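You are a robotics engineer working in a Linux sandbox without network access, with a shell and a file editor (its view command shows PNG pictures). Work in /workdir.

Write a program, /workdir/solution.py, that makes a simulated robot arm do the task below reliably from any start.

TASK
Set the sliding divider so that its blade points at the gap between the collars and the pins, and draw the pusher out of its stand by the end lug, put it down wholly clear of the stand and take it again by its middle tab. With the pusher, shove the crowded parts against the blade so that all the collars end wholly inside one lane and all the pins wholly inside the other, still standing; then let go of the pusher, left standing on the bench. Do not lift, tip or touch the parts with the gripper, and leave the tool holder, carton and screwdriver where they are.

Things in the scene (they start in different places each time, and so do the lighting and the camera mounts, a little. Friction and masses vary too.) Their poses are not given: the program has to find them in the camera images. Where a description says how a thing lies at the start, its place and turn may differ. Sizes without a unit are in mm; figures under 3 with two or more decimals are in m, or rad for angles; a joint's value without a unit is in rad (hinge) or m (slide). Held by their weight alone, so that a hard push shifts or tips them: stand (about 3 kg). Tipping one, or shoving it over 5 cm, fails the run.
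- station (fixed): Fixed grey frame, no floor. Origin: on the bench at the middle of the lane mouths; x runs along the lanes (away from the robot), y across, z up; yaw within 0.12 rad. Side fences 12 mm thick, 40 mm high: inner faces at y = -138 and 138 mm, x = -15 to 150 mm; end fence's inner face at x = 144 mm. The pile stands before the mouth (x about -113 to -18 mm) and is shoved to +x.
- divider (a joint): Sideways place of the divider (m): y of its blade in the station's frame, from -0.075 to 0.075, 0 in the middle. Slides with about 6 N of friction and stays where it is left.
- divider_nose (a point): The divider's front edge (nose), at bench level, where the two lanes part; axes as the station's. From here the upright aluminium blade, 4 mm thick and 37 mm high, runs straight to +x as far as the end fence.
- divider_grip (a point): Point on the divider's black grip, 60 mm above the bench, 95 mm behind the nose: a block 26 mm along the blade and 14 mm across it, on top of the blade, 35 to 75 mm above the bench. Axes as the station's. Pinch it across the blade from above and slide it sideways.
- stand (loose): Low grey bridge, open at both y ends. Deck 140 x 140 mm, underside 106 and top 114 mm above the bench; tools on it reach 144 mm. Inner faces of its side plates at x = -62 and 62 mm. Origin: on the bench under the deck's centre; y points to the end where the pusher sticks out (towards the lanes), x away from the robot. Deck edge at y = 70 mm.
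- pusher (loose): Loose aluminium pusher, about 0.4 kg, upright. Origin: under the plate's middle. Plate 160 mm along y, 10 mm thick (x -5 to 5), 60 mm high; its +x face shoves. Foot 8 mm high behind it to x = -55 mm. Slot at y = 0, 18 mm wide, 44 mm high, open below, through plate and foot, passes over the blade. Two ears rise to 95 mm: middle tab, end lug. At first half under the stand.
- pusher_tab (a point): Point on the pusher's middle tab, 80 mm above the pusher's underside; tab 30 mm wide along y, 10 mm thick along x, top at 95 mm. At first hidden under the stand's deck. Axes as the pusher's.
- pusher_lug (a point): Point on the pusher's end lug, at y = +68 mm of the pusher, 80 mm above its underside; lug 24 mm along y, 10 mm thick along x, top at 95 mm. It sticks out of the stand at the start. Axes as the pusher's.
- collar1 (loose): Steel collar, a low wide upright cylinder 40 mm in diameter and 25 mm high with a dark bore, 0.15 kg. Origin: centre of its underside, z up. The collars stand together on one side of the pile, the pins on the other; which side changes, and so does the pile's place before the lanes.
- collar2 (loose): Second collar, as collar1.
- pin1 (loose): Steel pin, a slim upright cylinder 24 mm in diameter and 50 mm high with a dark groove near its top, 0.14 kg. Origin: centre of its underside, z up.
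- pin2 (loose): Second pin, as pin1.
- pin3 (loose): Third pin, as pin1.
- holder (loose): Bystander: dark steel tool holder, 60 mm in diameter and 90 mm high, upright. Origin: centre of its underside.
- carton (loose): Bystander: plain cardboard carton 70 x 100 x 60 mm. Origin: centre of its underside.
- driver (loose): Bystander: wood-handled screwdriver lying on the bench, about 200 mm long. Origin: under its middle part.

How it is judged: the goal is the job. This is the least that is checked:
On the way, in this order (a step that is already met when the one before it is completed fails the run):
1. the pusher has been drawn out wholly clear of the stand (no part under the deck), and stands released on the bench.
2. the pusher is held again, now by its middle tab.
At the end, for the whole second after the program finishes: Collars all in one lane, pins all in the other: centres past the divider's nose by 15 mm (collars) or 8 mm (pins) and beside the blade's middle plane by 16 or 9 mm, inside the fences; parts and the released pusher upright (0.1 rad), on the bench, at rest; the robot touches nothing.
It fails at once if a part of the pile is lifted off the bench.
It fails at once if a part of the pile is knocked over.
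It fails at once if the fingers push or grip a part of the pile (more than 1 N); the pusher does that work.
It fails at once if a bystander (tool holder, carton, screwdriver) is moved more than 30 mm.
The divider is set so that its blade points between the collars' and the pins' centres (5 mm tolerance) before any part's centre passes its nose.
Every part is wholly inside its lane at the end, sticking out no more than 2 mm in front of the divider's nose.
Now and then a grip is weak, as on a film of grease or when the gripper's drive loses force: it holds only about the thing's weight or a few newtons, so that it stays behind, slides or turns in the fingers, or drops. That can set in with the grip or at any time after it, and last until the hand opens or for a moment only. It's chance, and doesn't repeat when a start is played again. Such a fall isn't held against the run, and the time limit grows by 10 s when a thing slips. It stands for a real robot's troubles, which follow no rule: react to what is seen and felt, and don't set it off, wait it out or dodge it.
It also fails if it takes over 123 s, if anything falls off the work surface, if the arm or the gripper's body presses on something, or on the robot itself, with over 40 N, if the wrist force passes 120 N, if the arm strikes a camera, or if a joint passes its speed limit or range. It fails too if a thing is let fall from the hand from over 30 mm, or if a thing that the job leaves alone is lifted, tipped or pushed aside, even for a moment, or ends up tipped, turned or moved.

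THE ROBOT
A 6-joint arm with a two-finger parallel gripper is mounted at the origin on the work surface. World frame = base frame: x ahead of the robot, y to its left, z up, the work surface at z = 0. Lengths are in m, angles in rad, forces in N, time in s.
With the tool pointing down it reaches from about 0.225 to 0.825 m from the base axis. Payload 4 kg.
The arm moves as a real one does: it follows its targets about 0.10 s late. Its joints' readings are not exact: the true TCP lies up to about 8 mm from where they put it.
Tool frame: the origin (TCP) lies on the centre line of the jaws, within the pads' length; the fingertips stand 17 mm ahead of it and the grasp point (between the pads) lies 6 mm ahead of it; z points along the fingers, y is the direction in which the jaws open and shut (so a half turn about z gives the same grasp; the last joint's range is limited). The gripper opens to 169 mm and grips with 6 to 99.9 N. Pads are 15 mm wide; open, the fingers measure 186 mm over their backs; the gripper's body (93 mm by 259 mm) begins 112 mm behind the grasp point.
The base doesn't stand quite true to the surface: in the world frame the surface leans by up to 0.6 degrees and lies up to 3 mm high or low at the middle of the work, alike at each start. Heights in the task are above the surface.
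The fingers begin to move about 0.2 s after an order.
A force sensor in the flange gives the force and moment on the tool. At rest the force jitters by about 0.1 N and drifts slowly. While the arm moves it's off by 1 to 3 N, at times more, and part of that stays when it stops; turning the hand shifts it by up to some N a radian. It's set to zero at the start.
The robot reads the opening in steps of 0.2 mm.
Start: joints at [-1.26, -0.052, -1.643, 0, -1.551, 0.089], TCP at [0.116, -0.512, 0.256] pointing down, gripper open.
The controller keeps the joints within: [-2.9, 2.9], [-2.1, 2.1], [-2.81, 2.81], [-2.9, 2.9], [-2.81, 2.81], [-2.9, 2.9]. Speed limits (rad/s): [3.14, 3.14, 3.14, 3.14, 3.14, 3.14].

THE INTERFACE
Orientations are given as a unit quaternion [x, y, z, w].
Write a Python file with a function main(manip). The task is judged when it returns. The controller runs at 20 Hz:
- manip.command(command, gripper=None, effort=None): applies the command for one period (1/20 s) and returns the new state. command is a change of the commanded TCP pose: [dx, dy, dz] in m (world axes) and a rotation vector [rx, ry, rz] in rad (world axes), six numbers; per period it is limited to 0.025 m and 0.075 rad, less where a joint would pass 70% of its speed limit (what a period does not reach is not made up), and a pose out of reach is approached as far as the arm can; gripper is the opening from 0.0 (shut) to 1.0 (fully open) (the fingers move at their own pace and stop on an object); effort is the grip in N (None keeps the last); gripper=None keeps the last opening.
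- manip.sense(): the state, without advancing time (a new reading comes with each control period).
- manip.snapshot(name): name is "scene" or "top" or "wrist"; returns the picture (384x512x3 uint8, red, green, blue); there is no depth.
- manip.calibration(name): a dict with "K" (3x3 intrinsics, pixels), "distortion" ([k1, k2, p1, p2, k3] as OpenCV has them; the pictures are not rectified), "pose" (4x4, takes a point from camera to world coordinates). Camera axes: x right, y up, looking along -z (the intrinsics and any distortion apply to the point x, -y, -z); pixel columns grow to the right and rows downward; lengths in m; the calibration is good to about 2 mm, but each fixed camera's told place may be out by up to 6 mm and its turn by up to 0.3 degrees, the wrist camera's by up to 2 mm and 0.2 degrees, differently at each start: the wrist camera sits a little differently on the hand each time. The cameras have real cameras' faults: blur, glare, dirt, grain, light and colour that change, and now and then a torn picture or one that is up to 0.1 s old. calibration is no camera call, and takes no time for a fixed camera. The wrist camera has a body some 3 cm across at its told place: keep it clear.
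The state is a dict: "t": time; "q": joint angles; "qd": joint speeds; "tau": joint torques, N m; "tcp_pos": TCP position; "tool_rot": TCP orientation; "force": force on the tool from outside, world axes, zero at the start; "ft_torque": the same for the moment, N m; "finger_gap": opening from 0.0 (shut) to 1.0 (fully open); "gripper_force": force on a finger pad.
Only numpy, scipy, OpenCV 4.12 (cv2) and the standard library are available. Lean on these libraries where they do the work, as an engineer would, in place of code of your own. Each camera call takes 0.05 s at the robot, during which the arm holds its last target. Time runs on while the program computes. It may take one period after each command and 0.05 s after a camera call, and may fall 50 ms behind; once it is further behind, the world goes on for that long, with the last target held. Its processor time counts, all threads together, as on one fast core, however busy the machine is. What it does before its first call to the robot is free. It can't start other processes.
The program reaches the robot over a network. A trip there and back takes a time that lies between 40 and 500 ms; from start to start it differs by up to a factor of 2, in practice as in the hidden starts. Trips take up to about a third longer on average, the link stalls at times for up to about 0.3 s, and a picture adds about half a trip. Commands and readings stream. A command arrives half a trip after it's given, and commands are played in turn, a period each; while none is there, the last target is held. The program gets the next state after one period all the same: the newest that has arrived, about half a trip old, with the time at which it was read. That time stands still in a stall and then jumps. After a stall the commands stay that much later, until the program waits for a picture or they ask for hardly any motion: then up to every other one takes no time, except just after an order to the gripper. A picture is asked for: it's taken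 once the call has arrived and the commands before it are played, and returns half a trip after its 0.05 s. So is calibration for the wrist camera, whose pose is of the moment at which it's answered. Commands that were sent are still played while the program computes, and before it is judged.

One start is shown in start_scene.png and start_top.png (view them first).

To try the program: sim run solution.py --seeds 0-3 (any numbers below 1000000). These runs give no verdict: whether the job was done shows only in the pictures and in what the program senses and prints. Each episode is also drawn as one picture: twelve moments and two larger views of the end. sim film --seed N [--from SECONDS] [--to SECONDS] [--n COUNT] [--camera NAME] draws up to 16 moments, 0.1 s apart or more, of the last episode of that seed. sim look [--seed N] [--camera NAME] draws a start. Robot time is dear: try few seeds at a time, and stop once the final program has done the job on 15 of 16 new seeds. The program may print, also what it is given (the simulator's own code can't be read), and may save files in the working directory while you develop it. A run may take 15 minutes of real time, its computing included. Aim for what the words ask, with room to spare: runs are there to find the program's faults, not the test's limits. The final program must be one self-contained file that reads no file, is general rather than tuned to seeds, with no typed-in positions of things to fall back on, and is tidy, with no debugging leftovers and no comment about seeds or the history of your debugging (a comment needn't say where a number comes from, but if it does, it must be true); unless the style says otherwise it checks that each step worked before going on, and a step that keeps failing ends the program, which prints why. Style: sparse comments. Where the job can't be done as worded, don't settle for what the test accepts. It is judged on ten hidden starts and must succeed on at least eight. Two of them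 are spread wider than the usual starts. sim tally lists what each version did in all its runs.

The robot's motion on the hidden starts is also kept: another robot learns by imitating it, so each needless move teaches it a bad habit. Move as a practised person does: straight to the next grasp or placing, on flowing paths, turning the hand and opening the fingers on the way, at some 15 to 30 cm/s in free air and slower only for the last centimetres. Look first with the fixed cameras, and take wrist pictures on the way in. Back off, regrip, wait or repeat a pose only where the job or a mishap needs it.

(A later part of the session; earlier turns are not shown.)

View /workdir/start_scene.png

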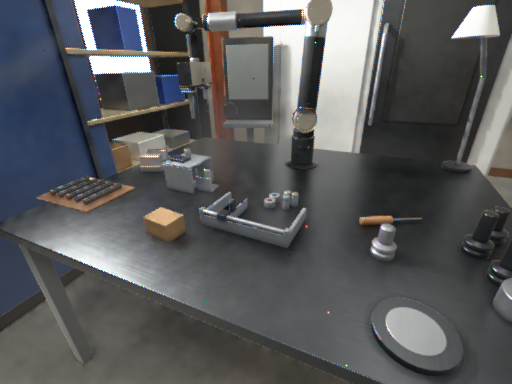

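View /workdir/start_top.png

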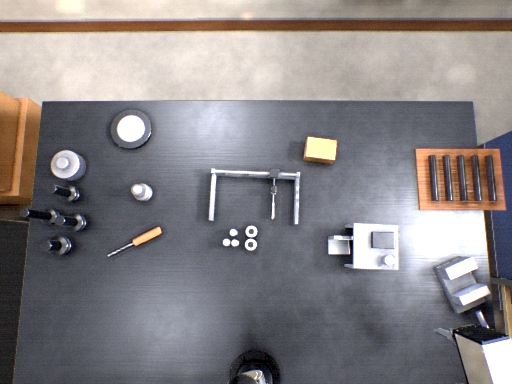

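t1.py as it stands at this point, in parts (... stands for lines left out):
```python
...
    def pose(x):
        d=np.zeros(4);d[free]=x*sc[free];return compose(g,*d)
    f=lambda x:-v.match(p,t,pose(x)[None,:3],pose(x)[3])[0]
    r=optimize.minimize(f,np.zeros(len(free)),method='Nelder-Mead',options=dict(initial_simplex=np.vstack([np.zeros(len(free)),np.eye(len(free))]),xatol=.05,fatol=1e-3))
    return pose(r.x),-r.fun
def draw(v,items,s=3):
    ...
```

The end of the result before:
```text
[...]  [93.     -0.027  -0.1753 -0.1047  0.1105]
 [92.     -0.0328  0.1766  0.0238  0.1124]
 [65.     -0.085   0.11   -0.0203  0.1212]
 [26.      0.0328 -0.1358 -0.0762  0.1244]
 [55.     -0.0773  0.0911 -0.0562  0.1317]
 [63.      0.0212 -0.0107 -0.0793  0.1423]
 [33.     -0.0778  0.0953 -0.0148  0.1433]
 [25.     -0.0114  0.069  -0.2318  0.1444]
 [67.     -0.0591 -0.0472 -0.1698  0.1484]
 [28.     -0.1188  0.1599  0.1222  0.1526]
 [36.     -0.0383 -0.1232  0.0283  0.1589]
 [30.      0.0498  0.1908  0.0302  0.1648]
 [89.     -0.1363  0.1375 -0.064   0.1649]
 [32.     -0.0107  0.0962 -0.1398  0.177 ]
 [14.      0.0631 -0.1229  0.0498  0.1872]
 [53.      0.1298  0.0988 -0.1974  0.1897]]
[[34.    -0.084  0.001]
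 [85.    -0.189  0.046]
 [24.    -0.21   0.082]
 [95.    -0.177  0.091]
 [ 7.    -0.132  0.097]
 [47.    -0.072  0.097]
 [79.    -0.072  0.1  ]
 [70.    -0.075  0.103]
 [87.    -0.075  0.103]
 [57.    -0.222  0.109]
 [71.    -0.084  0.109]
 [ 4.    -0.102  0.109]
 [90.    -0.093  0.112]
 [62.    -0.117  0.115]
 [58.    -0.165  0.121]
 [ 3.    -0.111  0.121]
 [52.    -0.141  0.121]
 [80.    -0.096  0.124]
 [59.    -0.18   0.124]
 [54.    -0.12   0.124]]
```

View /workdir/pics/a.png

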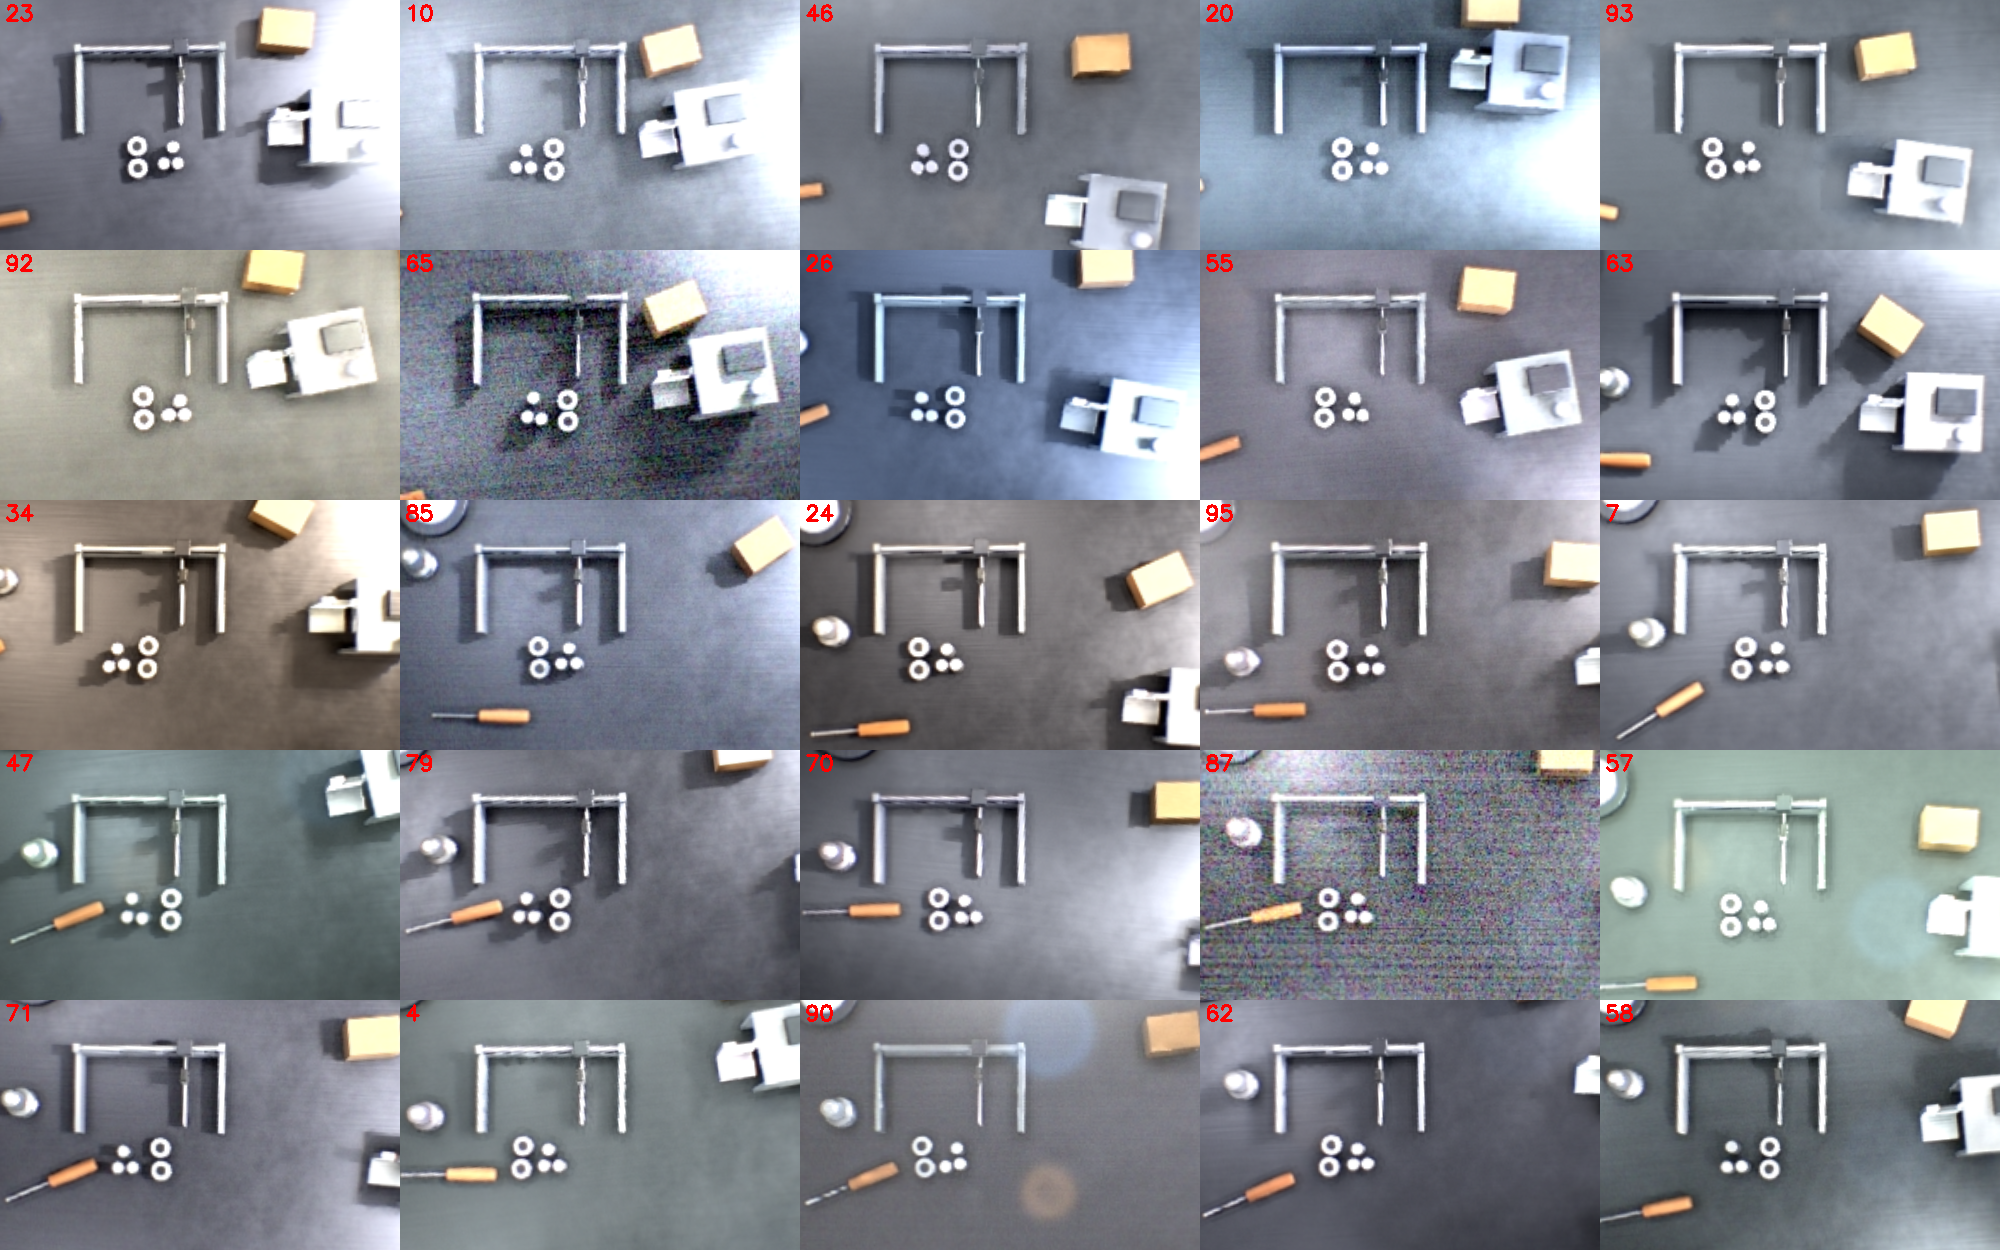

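```bash
cd /workdir; cat > solution.py <<'E'
"""Set the divider, draw the pusher from its stand and shove collars and pins into separate lanes.

A pose is an array (x, y, z, yaw) in the world frame; the hand always points down.
"""
import cv2
import numpy as np
from scipy import interpolate, ndimage, optimize
from scipy.spatial.transform import Rotation

MM = 1e-3
PERIOD = 0.05
STROKE = 169 * MM
GRASP_AHEAD = 6 * MM
TRAVEL_SPEED, NEAR_SPEED, SHOVE_SPEED = 0.28, 0.06, 0.07
ACCELERATION = 0.7
TURN_RADIUS = 0.22  # metres of path that one radian of turn counts as
TRIES = 4

COLLAR_RADIUS, COLLAR_BORE, COLLAR_HEIGHT = 20 * MM, 9 * MM, 25 * MM
PIN_RADIUS, PIN_HEIGHT = 12 * MM, 50 * MM
RADII = np.array([COLLAR_RADIUS] * 2 + [PIN_RADIUS] * 3)  # parts are listed collars first
GRIP_X, GRIP_Z, GRIP_WIDTH = 95 * MM, 60 * MM, 14 * MM
LUG_Y, EAR_Z, PLATE = 68 * MM, 79 * MM, 10 * MM
AJAR = 40 * MM
SHOVE_END = 10 * MM  # the pusher's final x in the station's frame


class Failure(Exception):
    pass


# ---------------------------------------------------------------- geometry

def rot_z(yaw):
    c, s = np.cos(yaw), np.sin(yaw)
    return np.array([[c, -s, 0], [s, c, 0], [0, 0, 1]])


def to_world(pose, points):
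    return np.asarray(points) @ rot_z(pose[3]).T + pose[:3]


def to_local(pose, points):
    return (np.asarray(points) - pose[:3]) @ rot_z(pose[3])


def compose(pose, x=0.0, y=0.0, z=0.0, yaw=0.0):
    return np.append(to_world(pose, [x, y, z]), pose[3] + yaw)


def span(half, step):
    n = round(half / step)
    return np.arange(-n, n + 1) * step


def grid(xs, ys, z=0.0):
    return np.stack(np.broadcast_arrays(xs[:, None], ys[None], z), -1)


def spline_basis(controls, samples):
    """Matrix that takes control points to samples of their clamped B-spline."""
    k = min(3, controls - 1)
    knots = np.r_[[0] * k, np.linspace(0, 1, controls - k + 1), [1] * k]
    return interpolate.BSpline(knots, np.eye(controls), k)(np.linspace(0, 1, samples))


def boxes(*rows):
    """Rows of (x0, x1, y0, y1, z0, z1) in mm, as an array [box, low/high, axis] in m."""
    return np.array(rows, float).reshape(-1, 3, 2).transpose(0, 2, 1) * MM


def corners(box):
    return np.array([[box[i, 0], box[j, 1], box[k, 2]] for i, j, k in np.ndindex(2, 2, 2)])


def inside(points, solids):
    p = points[:, None]
    return ((p > solids[:, 0]) & (p < solids[:, 1])).all(2).any(1)


def hidden(points, eye, solids):
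    """Whether the line of sight from each point to the eye passes through one of the boxes."""
    ray = (eye - points)[:, None] + 1e-12
    a = (solids[:, 0] + 0.2 * MM - points[:, None]) / ray
    b = (solids[:, 1] - 0.2 * MM - points[:, None]) / ray
    enter, leave = np.minimum(a, b).max(2), np.maximum(a, b).min(2)
    return ((enter < leave) & (leave > 0) & (enter < 1)).any(1)


class Model:
    """A body of boxes with points and tangents along its outer edges; screens only hide edges."""

    def __init__(self, *bodies, screens=boxes(), step=5 * MM, least=1):
        drawn = np.vstack(bodies)
        self.solids = np.vstack([drawn, screens])
        points, tangents = [], []
        for box in drawn:
            size = box[1] - box[0]
            for axis, i, j in np.ndindex(3, 2, 2):
                a, b, c = np.roll(np.eye(3), -axis, 0)
                n = max(least, round(size[axis] / step))
                p = box[0] + (np.outer((np.arange(n) + 0.5) / n, a) + i * b + j * c) * size
                quadrants = [inside(p + 0.3 * MM * (u * b + v * c), drawn) for u in (-1, 1) for v in (-1, 1)]
                points.append(p[np.sum(quadrants, 0) == 1])
                tangents.append(np.tile(a, (len(points[-1]), 1)))
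        self.points, self.tangents = np.vstack(points), np.vstack(tangents)

    def edges_seen(self, eye, pose, behind=None):
        keep = ~hidden(self.points, to_local(pose, eye), self.solids)
        if behind:
            other, at = behind
            keep &= ~hidden(to_local(at, to_world(pose, self.points)), to_local(at, eye), other.solids)
        return self.points[keep], self.tangents[keep]


FENCES = boxes((-15, 150, 138, 150, 0, 40), (-15, 150, -150, -138, 0, 40),
               (142, 158, 138, 150, 40, 60), (142, 158, -150, -138, 40, 60))
END_FENCE = boxes((144, 156, -150, 150, 0, 40), (145, 155, -138, 138, 48, 56))
STAND_SIDES = boxes((-70, -62, -70, 70, 0, 106), (62, 70, -70, 70, 0, 106))
STAND_DECK = boxes((-70, 70, -70, 70, 106, 114), (-4, 46, -55, 15, 114, 126))
PUSHER_BODY = boxes((-5, 5, 9, 80, 0, 60), (-5, 5, -80, -9, 0, 60), (-5, 5, -9, 9, 44, 60),
                    (-55, -5, 9, 80, 0, 8), (-55, -5, -80, -9, 0, 8),
                    (-5, 5, -15, 15, 60, 95), (-5, 5, 56, 80, 60, 95))
STOWED = np.array([23, 50, 0]) * MM  # the pusher half under the deck, in the stand's frame

STATION_OUTLINE = Model(FENCES, END_FENCE)
STAND_OUTLINE = Model(STAND_SIDES, STAND_DECK, PUSHER_BODY + STOWED)
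STATION = Model(FENCES, screens=END_FENCE, least=8)
DIVIDER = Model(boxes((0, 144, -2, 2, 0, 37), (82, 108, -7, 7, 35, 75), (135, 165, -14, 14, 42, 64)), least=6)
STAND = Model(STAND_SIDES, STAND_DECK, step=4 * MM)
PUSHER = Model(PUSHER_BODY, step=3 * MM, least=5)
PUSHER_RIM = np.unique(np.round(Model(boxes((-55, 5, -80, 80, 0, 1)), step=6 * MM).points[:, :2], 5), axis=0)


# ---------------------------------------------------------------- vision

class View:
    """An undistorted picture with its projection and its field of edge directions."""

    def __init__(self, picture, calibration, pose, masked=()):
        lens = calibration["K"], calibration["distortion"]
        self.picture = cv2.undistort(picture, *lens)
        self.eye = pose[:3, 3]
        self.matrix = calibration["K"] @ np.diag([1, -1, -1]) @ pose[:3, :3].T
        valid = np.uint8(cv2.undistort(np.full(picture.shape[:2], 255, np.uint8), *lens) > 250)
        for body in masked:
            cv2.fillConvexPoly(valid, cv2.convexHull(np.int32(self.project(body))), 0)
        self.valid = cv2.erode(valid, np.ones((5, 5)), borderValue=0).astype(np.float32)
        self.grey = cv2.GaussianBlur(self.picture.astype(np.float32).mean(2), (0, 0), 0.8)
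        gx, gy = (cv2.Scharr(self.grey, cv2.CV_32F, *d, scale=1 / 32) for d in ((1, 0), (0, 1)))
        size = np.hypot(gx, gy) + 1e-6
        self.faint = max(6.0, 3 * float(np.median(size)))
        weight = self.valid / (size * (size + self.faint))
        self.edges = np.dstack([(gx * gx - gy * gy) * weight, 2 * gx * gy * weight])

    def project(self, points):
        h = (points - self.eye) @ self.matrix.T
        return h[..., :2] / h[..., 2:]

    def sample(self, image, points):
        return cv2.remap(image, self.project(points).astype(np.float32), None, cv2.INTER_LINEAR)

    def match(self, points, tangents, places, yaw):
        """Mean agreement of a model's edges with the picture's, for each of the model's places."""
        turned = self.matrix @ rot_z(yaw)
        a, t = (np.float32(turned @ p.T)[:, None] for p in (points, tangents))
        b = np.float32(self.matrix @ (places - self.eye).T)[..., None]
        depth = a[2] + b[2]
        u, v = (a[0] + b[0]) / depth, (a[1] + b[1]) / depth
        du, dv = t[0] - u * t[2], t[1] - v * t[2]
        e = cv2.remap(self.edges, u, v, cv2.INTER_LINEAR)
        return ((e[..., 0] * (dv * dv - du * du) - 2 * e[..., 1] * du * dv) / (du * du + dv * dv + 1e-6)).mean(1)


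def scan(views, model, guess, reach, step, turn, samples=100, behind=None):
    """Best pose and score at each place of a grid around the guess."""
    places = to_world(guess, grid(span(reach[0], step), span(reach[1], step)))
    yaws = guess[3] + span(turn, step / 0.1)
    scores = 0
    for view in views:
        points, tangents = model.edges_seen(view.eye, guess, behind)
        every = max(1, len(points) // samples)
        scores += np.array([view.match(points[::every], tangents[::every], places.reshape(-1, 3), yaw)
                            for yaw in yaws]).reshape(-1, *places.shape[:2])
    return np.dstack([places, yaws[scores.argmax(0)]]), scores.max(0)


def peaks(scores, count, apart):
    rows, columns = np.nonzero(scores == ndimage.maximum_filter(scores, 2 * apart + 1))
    order = np.argsort(-scores[rows, columns])[:count]
    return rows[order], columns[order]


def refine(view, model, guess, free, behind=None):
    """Polish the named coordinates of a pose; the score counts only the edges that are in view."""
    points, tangents = model.edges_seen(view.eye, guess, behind)
    shown = view.sample(view.valid, to_world(guess, points)[None])[0] > 0.9
    if shown.sum() < 15:
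        return guess, 0.0
    points, tangents = points[shown], tangents[shown]
    unit = {"x": MM, "y": MM, "z": 2 * MM, "yaw": 0.01}

    def pose(values):
        return compose(guess, **{name: value * unit[name] for name, value in zip(free, values)})

    def cost(values):
        at = pose(values)
        return -view.match(points, tangents, at[None, :3], at[3])[0]

    simplex = np.vstack([np.zeros(len(free)), np.eye(len(free))])
    best = optimize.minimize(cost, simplex[0], method="Nelder-Mead",
                             options={"initial_simplex": simplex, "xatol": 0.1, "fatol": 2e-3})
    return pose(best.x), -best.fun


def locate(view, model, guess, reach, turn, free, step=2 * MM, behind=None):
    poses, scores = scan([view], model, guess, reach, step, turn, behind=behind)
    return max((refine(view, model, pose, free, behind) for pose in poses[peaks(scores, 2, 2)]), key=lambda r: r[1])


def survey(views, model, middle, reach, turn):
    """Rough poses of a thing from the fixed cameras, likeliest first."""
    poses, scores = scan(views, model, middle, reach, 7 * MM, turn, samples=70)
    found = []
    for pose in poses[peaks(scores, 5, 4)]:
        fits = [scan([view], model, pose, (9 * MM, 9 * MM), 3 * MM, 0.06) for view in views]
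        weights = np.array([max(s.max(), 1e-3) for _, s in fits])
        best = [p[peaks(s, 1, 1)][0] for p, s in fits]
        found.append((weights.sum(), np.average(best, 0, weights ** 2)))
    return [pose for _, pose in sorted(found, key=lambda f: -f[0])]


def ring_scores(view, points, rings):
    """Evidence, on a 1 mm grid of points, of a round top with these (radius, brighter inside or not) rims."""
    flat = view.sample(view.grey, points)
    slopes = np.gradient(flat)
    weight = view.sample(view.valid, points) / (np.hypot(*slopes) + view.faint)
    offsets = np.mgrid[-24:25, -24:25]
    distance = np.hypot(*offsets) + 1e-6
    bands = [sign * np.exp(-0.5 * ((distance - radius / MM) / 0.8) ** 2) for radius, sign in rings]
    band = sum(bands) / np.abs(bands).sum()
    return -sum(cv2.filter2D(slope * weight, -1, band * offset / distance) for slope, offset in zip(slopes, offsets))


def find_parts(view, station, x_range):
    """Centres of the two collars and the three pins in the station's frame, and the weakest score."""
    xs, ys = np.arange(*x_range, MM), span(0.13, MM)
    floor = grid(xs, ys)[..., :2]
    collars = ring_scores(view, to_world(station, grid(xs, ys, COLLAR_HEIGHT)), [(COLLAR_RADIUS, 1), (COLLAR_BORE, -1)])
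    pins = ring_scores(view, to_world(station, grid(xs, ys, PIN_HEIGHT)), [(PIN_RADIUS, 1)])
    centres, weakest = [], np.inf
    for radius, scores in zip(RADII, [collars] * 2 + [pins] * 3):
        best = np.unravel_index(scores.argmax(), scores.shape)
        centres.append(floor[best])
        weakest = min(weakest, scores[best])
        distance = np.linalg.norm(floor - floor[best], axis=2)
        collars[distance < radius + COLLAR_RADIUS - 4 * MM] = -1
        pins[distance < radius + PIN_RADIUS - 4 * MM] = -1
    return np.array(centres), weakest


def find_gap(parts):
    """The gap between collars and pins: its middle and its width, in the station's y."""
    side = np.sign(parts[:2, 1].mean() - parts[2:, 1].mean())
    collar_edge = (side * parts[:2, 1]).min() - COLLAR_RADIUS
    pin_edge = (side * parts[2:, 1]).max() + PIN_RADIUS
    return side * (collar_edge + pin_edge) / 2, collar_edge - pin_edge


def find_clutter(view, bench):
    """Points on the bench that are taken up by the carton or the screwdriver's handle, known by their colour."""
    colour = cv2.GaussianBlur(view.picture, (0, 0), 1).astype(np.float32)
    warmth, light = colour[..., 0] - colour[..., 2], colour[..., 0] + colour[..., 2]
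    warmth -= light * np.median(warmth / (light + 1))
    brown = cv2.morphologyEx(np.float32((warmth > 40) & (warmth > 0.15 * light)), cv2.MORPH_OPEN, np.ones((3, 3)))
    floor = grid(span(0.4, 2 * MM), span(0.4, 2 * MM)) + [*view.eye[:2], bench]
    low, high = (view.sample(brown * view.valid, floor + [0, 0, z]) > 0.5 for z in (9 * MM, 16 * MM))
    return floor[low & high]


# ---------------------------------------------------------------- planning

class Floor:
    """Signed distance from the obstacles on the bench, given as convex bodies and loose points."""
    CELL, ORIGIN, SHAPE = 2 * MM, np.array([0.0, -0.85]), (450, 750)

    def __init__(self, bodies, points):
        taken = np.zeros(self.SHAPE, np.uint8)
        for body in bodies:
            cv2.fillConvexPoly(taken, cv2.convexHull(np.int32(self.cells(body)[:, ::-1] * 16)), 1, shift=4)
        taken[tuple(np.clip(np.rint(self.cells(points)).astype(int), 0, np.array(self.SHAPE) - 1).T)] = 1
        out, within = (cv2.distanceTransform(m, cv2.DIST_L2, cv2.DIST_MASK_PRECISE) for m in (1 - taken, taken))
        self.distance = (np.minimum(out, 1e3) - np.maximum(within - 1, 0)) * self.CELL

    def cells(self, points):
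        return (points[..., :2] - self.ORIGIN) / self.CELL

    def room(self, poses):
        """Distance of each point of the pusher's rim from the obstacles, for each pose."""
        rim = (poses[:, :1] + 1j * poses[:, 1:2]) + np.exp(1j * poses[:, 3:]) * (PUSHER_RIM @ [1, 1j])
        cells = self.cells(np.dstack([rim.real, rim.imag]))
        return ndimage.map_coordinates(self.distance, cells.transpose(2, 0, 1), order=1, mode="nearest")


def clear_of_stand(pusher, stand):
    rim = to_local(stand, to_world(pusher, np.pad(PUSHER_RIM, ((0, 0), (0, 1)))))
    return np.abs(rim[:, :2]).max(1).min() > 75 * MM


def plan_carry(start, goal, stand, station, floor):
    """A smooth path of the pusher over the bench, swung round if there is no room to draw it straight."""
    count, basis = 8, spline_basis(8, 40)
    scale = np.array([1, 1, 1, 0.1])

    def path(values):
        controls = np.linspace(start, goal, count)
        controls[1:-1, [0, 1, 3]] = values.reshape(-1, 3) / scale[[0, 1, 3]]
        return controls

    def residuals(values):
        controls = path(values)
        room = floor.room(basis @ controls)
        crowding = np.linalg.norm(np.maximum(22 * MM - room, 0) ** 2, axis=1) / (12 * MM)
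        steps = np.diff(controls * scale, axis=0)
        return np.r_[crowding, 0.15 * steps.ravel(), 0.15 * np.diff(steps, axis=0).ravel()]

    best, best_room = None, -np.inf
    for swing in (0.0, 0.7, 1.2):
        route = [start]
        if not clear_of_stand(start, stand):
            route.append(compose(stand, 0.02 - 0.01 * swing, 0.17 - 0.04 * swing, yaw=swing))
        x, y, _ = to_local(station, route[-1][:3])
        behind = to_local(station, goal[:3])[0] - 15 * MM
        if x > behind and y < -0.14:
            route.append(compose(station, behind, max(y, -0.2), yaw=swing / 2))
        route = np.array(route + [goal]) * scale
        length = np.r_[0, np.cumsum(np.linalg.norm(np.diff(route, axis=0), axis=1))]
        first = interpolate.interp1d(length, route, axis=0)(np.linspace(0, length[-1], count)[1:-1])
        values = optimize.least_squares(residuals, first[:, [0, 1, 3]].ravel(), method="lm", ftol=3e-3,
                                        diff_step=1e-4, max_nfev=600).x
        poses = spline_basis(count, 120) @ path(values)
        room = floor.room(poses).min(1)
        if room.min() > best_room:
            best, best_room = (poses, room), room.min()
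        if best_room > min(7 * MM, room[0] - 2 * MM, room[-1] - 2 * MM):
            break
    if best_room < MM:
        raise Failure("there is no room to bring the pusher behind the pile")
    return best


def plan_shove(station, blade_y, parts, clutter):
    """Where the pusher starts behind the pile (x, y), and the x from which it can run in line with the blade."""
    floor = Floor([], clutter)
    touch = (parts[:, 0] - RADII).min() - PLATE / 2
    options = []
    for aside in span(20 * MM, 2 * MM):
        for back in (12 * MM, 8 * MM, 5 * MM):
            xs = np.arange(touch - back, SHOVE_END, 2 * MM)
            in_line, shifted = (floor.room(np.array([compose(station, x, y) for x in xs])).min(1)
                                for y in (blade_y, blade_y + aside))
            ahead = np.minimum.accumulate(in_line[::-1])[::-1]
            join = min(np.argmax(np.r_[ahead > 5 * MM, True]), np.searchsorted(xs, -15 * MM))
            room = min(shifted[:join + 1].min(), ahead[join], 6 * MM)
            options.append((room - 0.1 * abs(aside) + 0.15 * back, xs[0], blade_y + aside, xs[join]))
    return max(options)[1:]


# ---------------------------------------------------------------- the arm

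class Arm:
    def __init__(self, manip):
        self.manip = manip
        self.lens = manip.calibration("wrist")
        self.state = manip.sense()
        self.mount = np.linalg.inv(self.tool()) @ self.lens["pose"]
        self.adopt_reading()

    @property
    def gap(self):
        return self.state["finger_gap"] * STROKE

    def tool(self):
        frame = np.eye(4)
        frame[:3, :3] = Rotation.from_quat(self.state["tool_rot"]).as_matrix()
        frame[:3, 3] = self.state["tcp_pos"]
        return frame

    def adopt_reading(self):
        tool = self.tool()
        self.pose = np.append(tool[:3, 3], np.arctan2(tool[1, 0], tool[0, 0]))
        self.rotation = Rotation.from_matrix(tool[:3, :3])

    def step(self, pose, opening=None, effort=None):
        rotation = Rotation.from_euler("xz", [np.pi, pose[3]])
        change = np.r_[pose[:3] - self.pose[:3], (rotation * self.rotation.inv()).as_rotvec()]
        self.state = self.manip.command(change, None if opening is None else opening / STROKE, effort)
        self.pose, self.rotation = pose.copy(), rotation

    def hold(self, seconds, opening=None, effort=None):
        for _ in range(round(seconds / PERIOD)):
            self.step(self.pose, opening, effort)

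    def follow(self, poses, speed, opening=None, trouble=None):
        """Run along a dense path within the speed and acceleration limits; False if trouble stopped it."""
        steps = np.diff(poses, axis=0) * [1, 1, 1, TURN_RADIUS]
        ds = np.linalg.norm(steps, axis=1) + 1e-9
        bend = np.linalg.norm(np.diff(steps / ds[:, None], axis=0), axis=1) / ds[1:] + 1e-6
        v = np.minimum(speed, np.r_[0, np.sqrt(ACCELERATION / bend), 0])
        s = np.r_[0, np.cumsum(ds)]
        v = np.sqrt((v ** 2 + 2 * ACCELERATION * np.abs(s[:, None] - s)).min(1))
        t = np.r_[0, np.cumsum(2 * ds / (v[1:] + v[:-1]))]
        ticks = np.linspace(0, t[-1], int(t[-1] / PERIOD) + 2)[1:]
        for pose in interpolate.interp1d(t, poses, axis=0)(ticks):
            self.step(pose, opening)
            if trouble and trouble():
                return False
        return True

    def move(self, *controls, speed=TRAVEL_SPEED, gentle=0.0, opening=None, trouble=None):
        """Move on a smooth curve to the last of the control poses, slowly over the gentle last stretch."""
        poses = spline_basis(len(controls) + 1, 100) @ np.array([self.pose, *controls])
        near = np.linalg.norm(poses[:, :3] - poses[-1, :3], axis=1) < gentle
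        return self.follow(poses, np.where(near, min(speed, NEAR_SPEED), speed), opening, trouble)

    def pushed(self, limit):
        """A test of whether the force on the tool has changed by more than the limit since now."""
        start = self.state["force"].copy()
        return lambda: np.linalg.norm(self.state["force"] - start) > limit

    def holds(self, width):
        return abs(self.gap - width) < 2.5 * MM

    def grasp(self, width, effort):
        for _ in range(40):
            before = self.gap
            self.step(self.pose, 0.0, effort)
            if self.gap < width + 2.5 * MM and abs(self.gap - before) < 0.5 * MM:
                break
        return self.holds(width)

    def release(self):
        for _ in range(40):
            self.step(self.pose, AJAR)
            if self.gap > GRIP_WIDTH + 4 * MM:
                return
        raise Failure("the fingers do not open")

    def look(self, settle=0.2):
        self.hold(settle)
        picture = self.manip.snapshot("wrist")
        self.state = self.manip.sense()
        tool, half = self.tool(), self.gap / 2 / MM
        finger = boxes((-9, 9, half - 1, half + 10, -35, 18), (-14, 14, half, half + 20, -90, -25),
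                       (-30, 26, half + 8, half + 82, -106, -75))
        hand = np.vstack([finger, finger * [1, -1, 1], boxes((-47, 47, -130, 130, -150, -104))])
        return View(picture, self.lens, tool @ self.mount, [corners(b) @ tool[:3, :3].T + tool[:3, 3] for b in hand])


# ---------------------------------------------------------------- the job

def at_ear(pusher, y):
    """The hand's pose for pinching the ear at this y of the pusher."""
    return compose(pusher, 0, y, EAR_Z + GRASP_AHEAD, -np.pi / 2)


def raised(pose, height):
    return compose(pose, z=height)


class Job:
    def __init__(self, manip):
        self.arm = Arm(manip)
        views = []
        for name in ("top", "scene"):
            calibration = manip.calibration(name)
            views.append(View(manip.snapshot(name), calibration, calibration["pose"]))
        self.rough_stations = survey(views, STATION_OUTLINE, np.array([0.53, 0.05, 0, 0]), (0.22, 0.32), 0.2)
        self.fixed_views = views
        self.rough_stands = self.survey_stand(self.rough_stations[0])

    def survey_stand(self, station):
        beside = np.array([0.52, station[1] - 0.52, 0, 0])
        return survey(self.fixed_views, STAND_OUTLINE, beside, (0.26, 0.32), 0.4)

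    def run(self):
        self.study_station()
        self.set_divider()
        self.study_stand()
        self.bring_pusher()
        self.shove()

    def find_blade(self, view, y, reach):
        divider, score = locate(view, DIVIDER, compose(self.station, y=y), (0, reach), 0, ["y"], step=MM)
        return to_local(self.station, divider[:3])[1], score

    def study_station(self):
        for rough in self.rough_stations[:3]:
            self.arm.move(compose(rough, -15 * MM, -10 * MM, 0.24), opening=STROKE)
            for _ in range(2):
                view = self.arm.look()
                self.station, fit = locate(view, STATION, rough, (0.03, 0.03), 0.06, ["x", "y", "z", "yaw"])
                self.blade_y, blade_fit = self.find_blade(view, 0, 0.08)
                self.parts, parts_fit = find_parts(view, self.station, (-0.16, 0.01))
                self.gap_y, width = find_gap(self.parts)
                print("station", self.station, fit, self.blade_y, blade_fit, self.parts, parts_fit, self.gap_y, width) #DBG
                if fit > 0.25 and blade_fit > 0.15 and parts_fit > 0.2 and width > -8 * MM:
                    self.arm.adopt_reading()
                    self.clutter = find_clutter(view, self.station[2])
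                    if rough is not self.rough_stations[0]:
                        self.rough_stands = self.survey_stand(rough)
                    return
        raise Failure("cannot make out the station and the pile")

    def set_divider(self):
        arm = self.arm
        for _ in range(TRIES):
            grip = compose(self.station, GRIP_X, self.blade_y, GRIP_Z + GRASP_AHEAD)
            arm.move(raised(grip, min(0.07, arm.pose[2] - grip[2])), grip, gentle=15 * MM, opening=AJAR)
            if arm.grasp(GRIP_WIDTH, 50):
                for _ in range(3):
                    arm.move(compose(arm.pose, y=self.gap_y - self.blade_y), speed=0.12, trouble=arm.pushed(35))
                    view = arm.look()
                    station, fit = locate(view, STATION, self.station, (0, 6 * MM), 0, ["y", "z"], step=MM)
                    divider, blade_fit = locate(view, DIVIDER, compose(station, y=self.gap_y), (0, 0.03), 0, ["y"], step=MM)
                    self.blade_y = to_local(station, divider[:3])[1]
                    print("divider", station, fit, self.blade_y, blade_fit, arm.gap) #DBG
                    if abs(self.blade_y - self.gap_y) < 2.5 * MM:
                        arm.release()
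                        return
                    if not arm.holds(GRIP_WIDTH):
                        break
            arm.release()
            arm.move(raised(arm.pose, 0.1))
            self.blade_y, _ = self.find_blade(arm.look(), 0, 0.08)
        raise Failure("the divider does not go to the gap")

    def study_stand(self):
        arm = self.arm
        for rough in self.rough_stands[:3]:
            above = compose(rough, STOWED[0], 0.17, 0.22, -np.pi / 2)
            arm.move(raised(arm.pose, max(0, 0.19 - arm.pose[2])), above, opening=2 * AJAR)
            for _ in range(2):
                view = arm.look()
                self.stand, fit = locate(view, STAND, rough, (0.04, 0.04), 0.12, ["x", "y", "z", "yaw"], step=3 * MM)
                self.pusher, pusher_fit = locate(view, PUSHER, compose(self.stand, *STOWED), (0.03, 0.024), 0.14,
                                                 ["x", "y", "yaw"], behind=(STAND, self.stand))
                print("stand", self.stand, fit, self.pusher, pusher_fit) #DBG
                if fit > 0.25 and pusher_fit > 0.25:
                    self.clutter = np.vstack([self.clutter, find_clutter(view, self.stand[2])])
                    return
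        raise Failure("cannot make out the stand and the pusher")

    def obstacles(self):
        rim = np.array([rot_z(a)[0] for a in np.linspace(0, 2 * np.pi, 24)])
        pile = np.vstack([[x, y, 0] + radius * rim for (x, y), radius in zip(self.parts, RADII)])
        bodies = [to_world(self.station, np.vstack([pile, pile * [0, 1, 1]])),
                  to_world(self.station, corners(boxes((-15, 158, -150, 150, 0, 40))[0]))]
        return Floor(bodies + [to_world(self.stand, corners(side)) for side in STAND_SIDES], self.clutter)

    def losing_pusher(self, force):
        pushed = self.arm.pushed(force)
        return lambda: pushed() or not self.arm.holds(PLATE)

    def find_pusher(self, view, guess, reach, turn):
        self.pusher, fit = locate(view, PUSHER, guess, reach, turn, ["x", "y", "yaw"], behind=(STAND, self.stand))
        print("pusher", self.pusher, fit, self.pusher - guess) #DBG
        return fit > 0.25

    def search_for_pusher(self, trail):
        """Rise and look for the pusher along the poses where it may have been left."""
        arm = self.arm
        middle = trail[len(trail) // 2]
        arm.move(raised(arm.pose, 0.1), raised(at_ear(middle, LUG_Y), 0.14), opening=2 * AJAR)
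        reach = np.abs(to_local(middle, trail[:, :3]))[:, :2].max(0) + 0.03
        for _ in range(2):
            view = arm.look()
            poses, scores = scan([view], PUSHER, middle, reach, 3 * MM, 0.45, behind=(STAND, self.stand))
            if self.find_pusher(view, poses[peaks(scores, 1, 1)][0], (4 * MM, 4 * MM), 0.04):
                return
        raise Failure("the pusher is lost or lies on its side")

    def take_pusher(self, y):
        arm = self.arm
        ear = at_ear(self.pusher, y)
        above = arm.pose[2] - ear[2]
        approach = [raised(ear, min(0.07, above))] if above > 0.02 else []
        arm.move(*approach, ear, speed=TRAVEL_SPEED if approach else 0.15, gentle=15 * MM, opening=AJAR)
        return arm.grasp(PLATE, 80)

    def bring_pusher(self):
        """Draw the pusher out by its lug and put it down behind the pile."""
        arm = self.arm
        x, y, self.join_x = plan_shove(self.station, self.blade_y, self.parts, self.clutter)
        goal, floor = compose(self.station, x, y), self.obstacles()
        for _ in range(TRIES):
            poses, room = plan_carry(self.pusher, goal, self.stand, self.station, floor)
            print("plan", x, y, self.join_x, room.min(), poses[:, 3].max()) #DBG
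            trail = self.pusher[None]
            if self.take_pusher(LUG_Y):
                hand = np.array([at_ear(pose, LUG_Y) for pose in poses])
                ends = np.minimum(*(np.linalg.norm(hand[:, :2] - hand[i, :2], axis=1) for i in (0, -1)))
                hand[:, 2] += 5 * MM * (1 - np.exp(-ends / (4 * MM)))
                arrived = arm.follow(hand, np.clip(9 * room, 0.05, 0.2), trouble=self.losing_pusher(18))
                print("carried", arrived, arm.gap, arm.state["force"]) #DBG
                arm.release()
                if arrived:
                    view = arm.look(settle=0)
                    if self.find_pusher(view, goal, (8 * MM, 0.02), 0.06) and self.staged(goal):
                        self.sight_blade(view)
                        return
                reached = np.linalg.norm(hand - arm.pose, axis=1).argmin()
                trail = poses[max(0, reached - 40):reached + 1]
            else:
                arm.release()
            self.search_for_pusher(trail)
            if self.staged(goal):
                return
        raise Failure("the pusher cannot be drawn out and put down behind the pile")

    def staged(self, goal):
        x, y, _ = to_local(goal, self.pusher[:3])
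        return clear_of_stand(self.pusher, self.stand) and abs(x) < 0.02 and abs(y) < 0.03

    def sight_blade(self, view):
        """Shift the station to where this picture has the blade, so that slot and blade share the camera's error."""
        y, fit = self.find_blade(view, self.blade_y, 8 * MM)
        print("sight", y - self.blade_y, fit) #DBG
        if fit > 0.2:
            self.station = compose(self.station, y=y - self.blade_y)

    def shove(self):
        arm = self.arm
        for _ in range(TRIES):
            start = self.pusher
            if self.take_pusher(0):
                x, y, z = to_local(self.station, start[:3])
                trouble = self.losing_pusher(25)

                def hand(x, y, lift=2 * MM):
                    return at_ear(compose(self.station, x, y, z + lift), 0)

                legs = [[hand(x + 2 * MM, self.blade_y), hand(x + 6 * MM, self.blade_y), hand(x + 20 * MM, self.blade_y),
                         hand(SHOVE_END - 10 * MM, self.blade_y), hand(SHOVE_END, self.blade_y, MM)]]
                done = all(arm.move(*leg, speed=SHOVE_SPEED, trouble=trouble) for leg in legs)
                print("shoved", done, arm.gap, arm.state["force"]) #DBG
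            arm.release()
            here = compose(arm.pose, z=-EAR_Z - GRASP_AHEAD, yaw=np.pi / 2)
            arm.move(raised(arm.pose, 0.11))
            view = arm.look()
            self.find_pusher(view, here, (0.02, 0.02), 0.1)
            self.parts, fit = find_parts(view, self.station, (-0.14, 0.16))
            print("end", self.parts, fit, self.blade_y) #DBG
            return


def main(manip):
    try:
        Job(manip).run()
        print("Done: the collars and the pins stand in separate lanes.")
    except Failure as failure:
        print(f"Stopped: {failure}.")
E
cat > t4.py <<'E'
from solution import *
import pickle,time
np.set_printoptions(precision=4,suppress=True,linewidth=150)
class Fake:
    def __init__(s,shot): s.shot=shot
    def calibration(s,n): return s.shot[2]
    def sense(s): return s.shot[4]
    def snapshot(s,n): return s.shot[1]
def wv(shot): return Arm(Fake(shot)).look(0)
def draw(v,items,s=2,parts=None,st=None,cl=None):
    im=v.picture[...,::-1].copy(); im[v.valid==0]=im[v.valid==0]*[.6,1,.6]
    im=cv2.resize(im,None,fx=s,fy=s,interpolation=cv2.INTER_CUBIC)
    def dots(P,c):
        for u in (v.project(P)+.5)*s-.5: cv2.circle(im,tuple(np.round(u).astype(int).tolist()),1,c,-1)
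    for m,p in items: dots(to_world(p,m.edges_seen(v.eye,p)[0]),(0,0,255))
    if parts is not None:
        a=np.linspace(0,6.28,24)
        for (x,y),r,h in zip(parts,RADII,[.025]*2+[.05]*3): dots(to_world(st,np.c_[x+r*np.cos(a),y+r*np.sin(a),a*0+h]),(255,0,255))
    if cl is not None and len(cl): dots(cl[::3]+[0,0,.012],(255,0,0))
    return im[:310*s]
if __name__=='__main__':
  out=[]
  for k in range(5):
    S=pickle.load(open(f'data/p{k}.pkl','rb'))['shots']
    t=time.time()
    V=[View(im,c,c['pose']) for n,im,c,_,_ in S[:2]]
    st=survey(V, STATION_OUTLINE, np.array([0.53, 0.05, 0, 0]), (0.22, 0.32), 0.2)[0]
    sd=survey(V, STAND_OUTLINE, np.array([0.52, st[1] - 0.52, 0, 0]), (0.26, 0.32), 0.4)[0]
    print(k,st,sd,time.time()-t)
    for i in (10,7):
        t=time.time();v=wv(S[i])
        a,f=locate(v, STATION, st, (0.03, 0.03), 0.06, ["x", "y", "z", "yaw"])
        d,f2=locate(v, DIVIDER, a, (0, .08), 0, ["y"], step=MM)
        p,f3=find_parts(v,a,(-.16,.01)); cl=find_clutter(v,a[2])
        print('  ',a,f,to_local(a,d[:3])[1],f2,f3,find_gap(p),time.time()-t)
    im=draw(v,[(STATION,a),(DIVIDER,d)],parts=p,st=a,cl=cl)
    v=wv(S[5]);t=time.time()
    a,f=locate(v, STAND, sd, (0.04, 0.04), 0.12, ["x", "y", "z", "yaw"], step=3 * MM)
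    p,f2=locate(v, PUSHER, compose(a, *STOWED), (0.03, 0.024), 0.14,["x", "y", "yaw"], behind=(STAND, a));print('  ',a,f,to_local(a,p[:3]),p[3]-a[3],f2,time.time()-t)
    out.append(np.hstack([im,draw(v,[(STAND,a),(PUSHER,p)],cl=find_clutter(v,0))]))
  cv2.imwrite('pics/a.png',np.vstack([out[0],out[1],out[4]]))
E
python3 t4.py
```

View /workdir/pics/a.png

```text
0 [ 0.5264  0.133   0.     -0.102 ] [ 0.4576 -0.5396  0.     -0.01  ] 0.6613872051239014
   [ 0.5199  0.1342  0.0033 -0.0969] 0.6090784668922424 -0.0724375 0.3911284804344177 -0.0 (np.float64(-0.011000000000000003), np.float64(0.134)) 0.11969804763793945
   [ 0.5227  0.1333  0.0024 -0.1058] 0.696229100227356 -0.07237500000000001 0.43281176686286926 0.16196045 (np.float64(-0.0455), np.float64(-0.161)) 0.11958622932434082
   [ 0.4643 -0.5376  0.0043 -0.0819] 0.45748788118362427 [0.0197 0.0509 0.    ] 0.0068266039739634105 0.6337010860443115 0.09376144409179688
1 [0.5472 0.1257 0.     0.07  ] [ 0.5042 -0.4019  0.     -0.0065] 0.6159851551055908
   [0.548  0.1203 0.0051 0.0809] 0.6807896494865417 -0.060625000000000005 0.3423691689968109 0.04421937 (np.float64(-0.026500000000000003), np.float64(-0.137)) 0.1345992088317871
   [0.5502 0.1186 0.0044 0.072 ] 0.6545814871788025 -0.06062499999999999 0.41889265179634094 0.20862904 (np.float64(0.0225), np.float64(-0.0009999999999999974)) 0.13022756576538086
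   [ 0.5027 -0.4111  0.0019  0.048 ] 0.6329869031906128 [0.0275 0.0462 0.    ] 0.023684713251917892 0.6852209568023682 0.08484292030334473
2 [ 0.6099 -0.0096  0.     -0.08  ] [ 0.5655 -0.3224  0.      0.1117] 0.6967175006866455
   [ 0.6037 -0.0088  0.0026 -0.0703] 0.6043137907981873 -0.064875 0.4562838673591614 0.15657064 (np.float64(-0.025500000000000002), np.float64(-0.0029999999999999957)) 0.09450411796569824
   [ 0.6052 -0.0105  0.0034 -0.0769] 0.6906635165214539 -0.06525 0.45538216829299927 0.82291186 (np.float64(0.02), np.float64(0.013999999999999999)) 0.09060978889465332
   [ 0.5737 -0.32   -0.0012  0.0966] 0.6751502156257629 [0.001 0.028 0.   ] 0.10909893873437485 0.4244891107082367 0.05240678787231445
3 [ 0.521 -0.007  0.     0.   ] [ 0.6208 -0.3397  0.     -0.0883] 0.5516092777252197
   [ 0.5248 -0.0038  0.0027  0.0184] 0.5678982138633728 -0.0666875 0.40233123302459717 -0.0 (np.float64(-0.11099999999999999), np.float64(-0.06599999999999999)) 0.09022784233093262
   [ 0.5257 -0.0047  0.0044  0.0128] 0.6268906593322754 -0.06675 0.3829449415206909 0.1429425 (np.float64(-0.051500000000000004), np.float64(-0.097)) 0.09235644340515137
   [ 0.624  -0.3374  0.0026 -0.0677] 0.5972086191177368 [0.0254 0.0482 0.    ] -0.06212132415980795 0.5880131125450134 0.05518960952758789
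4 [ 0.484   0.1501  0.     -0.1   ] [ 0.5846 -0.3285  0.      0.1   ] 0.5031538009643555
   [ 0.4932  0.1518  0.0016 -0.0921] 0.6787489056587219 -0.06293750000000002 0.2409595251083374 -0.0 (np.float64(-0.0755), np.float64(-0.0030000000000000027)) 0.11513257026672363
   [ 0.4937  0.1499  0.0018 -0.091 ] 0.6947574615478516 -0.06268750000000002 0.3628164529800415 0.12988608 (np.float64(0.0375), np.float64(-0.079)) 0.09157228469848633
   [ 0.5939 -0.3315  0.0004  0.0951] 0.7103058695793152 [0.0194 0.0505 0.    ] -0.013343762965926612 0.7830260396003723 0.06500911712646484
```

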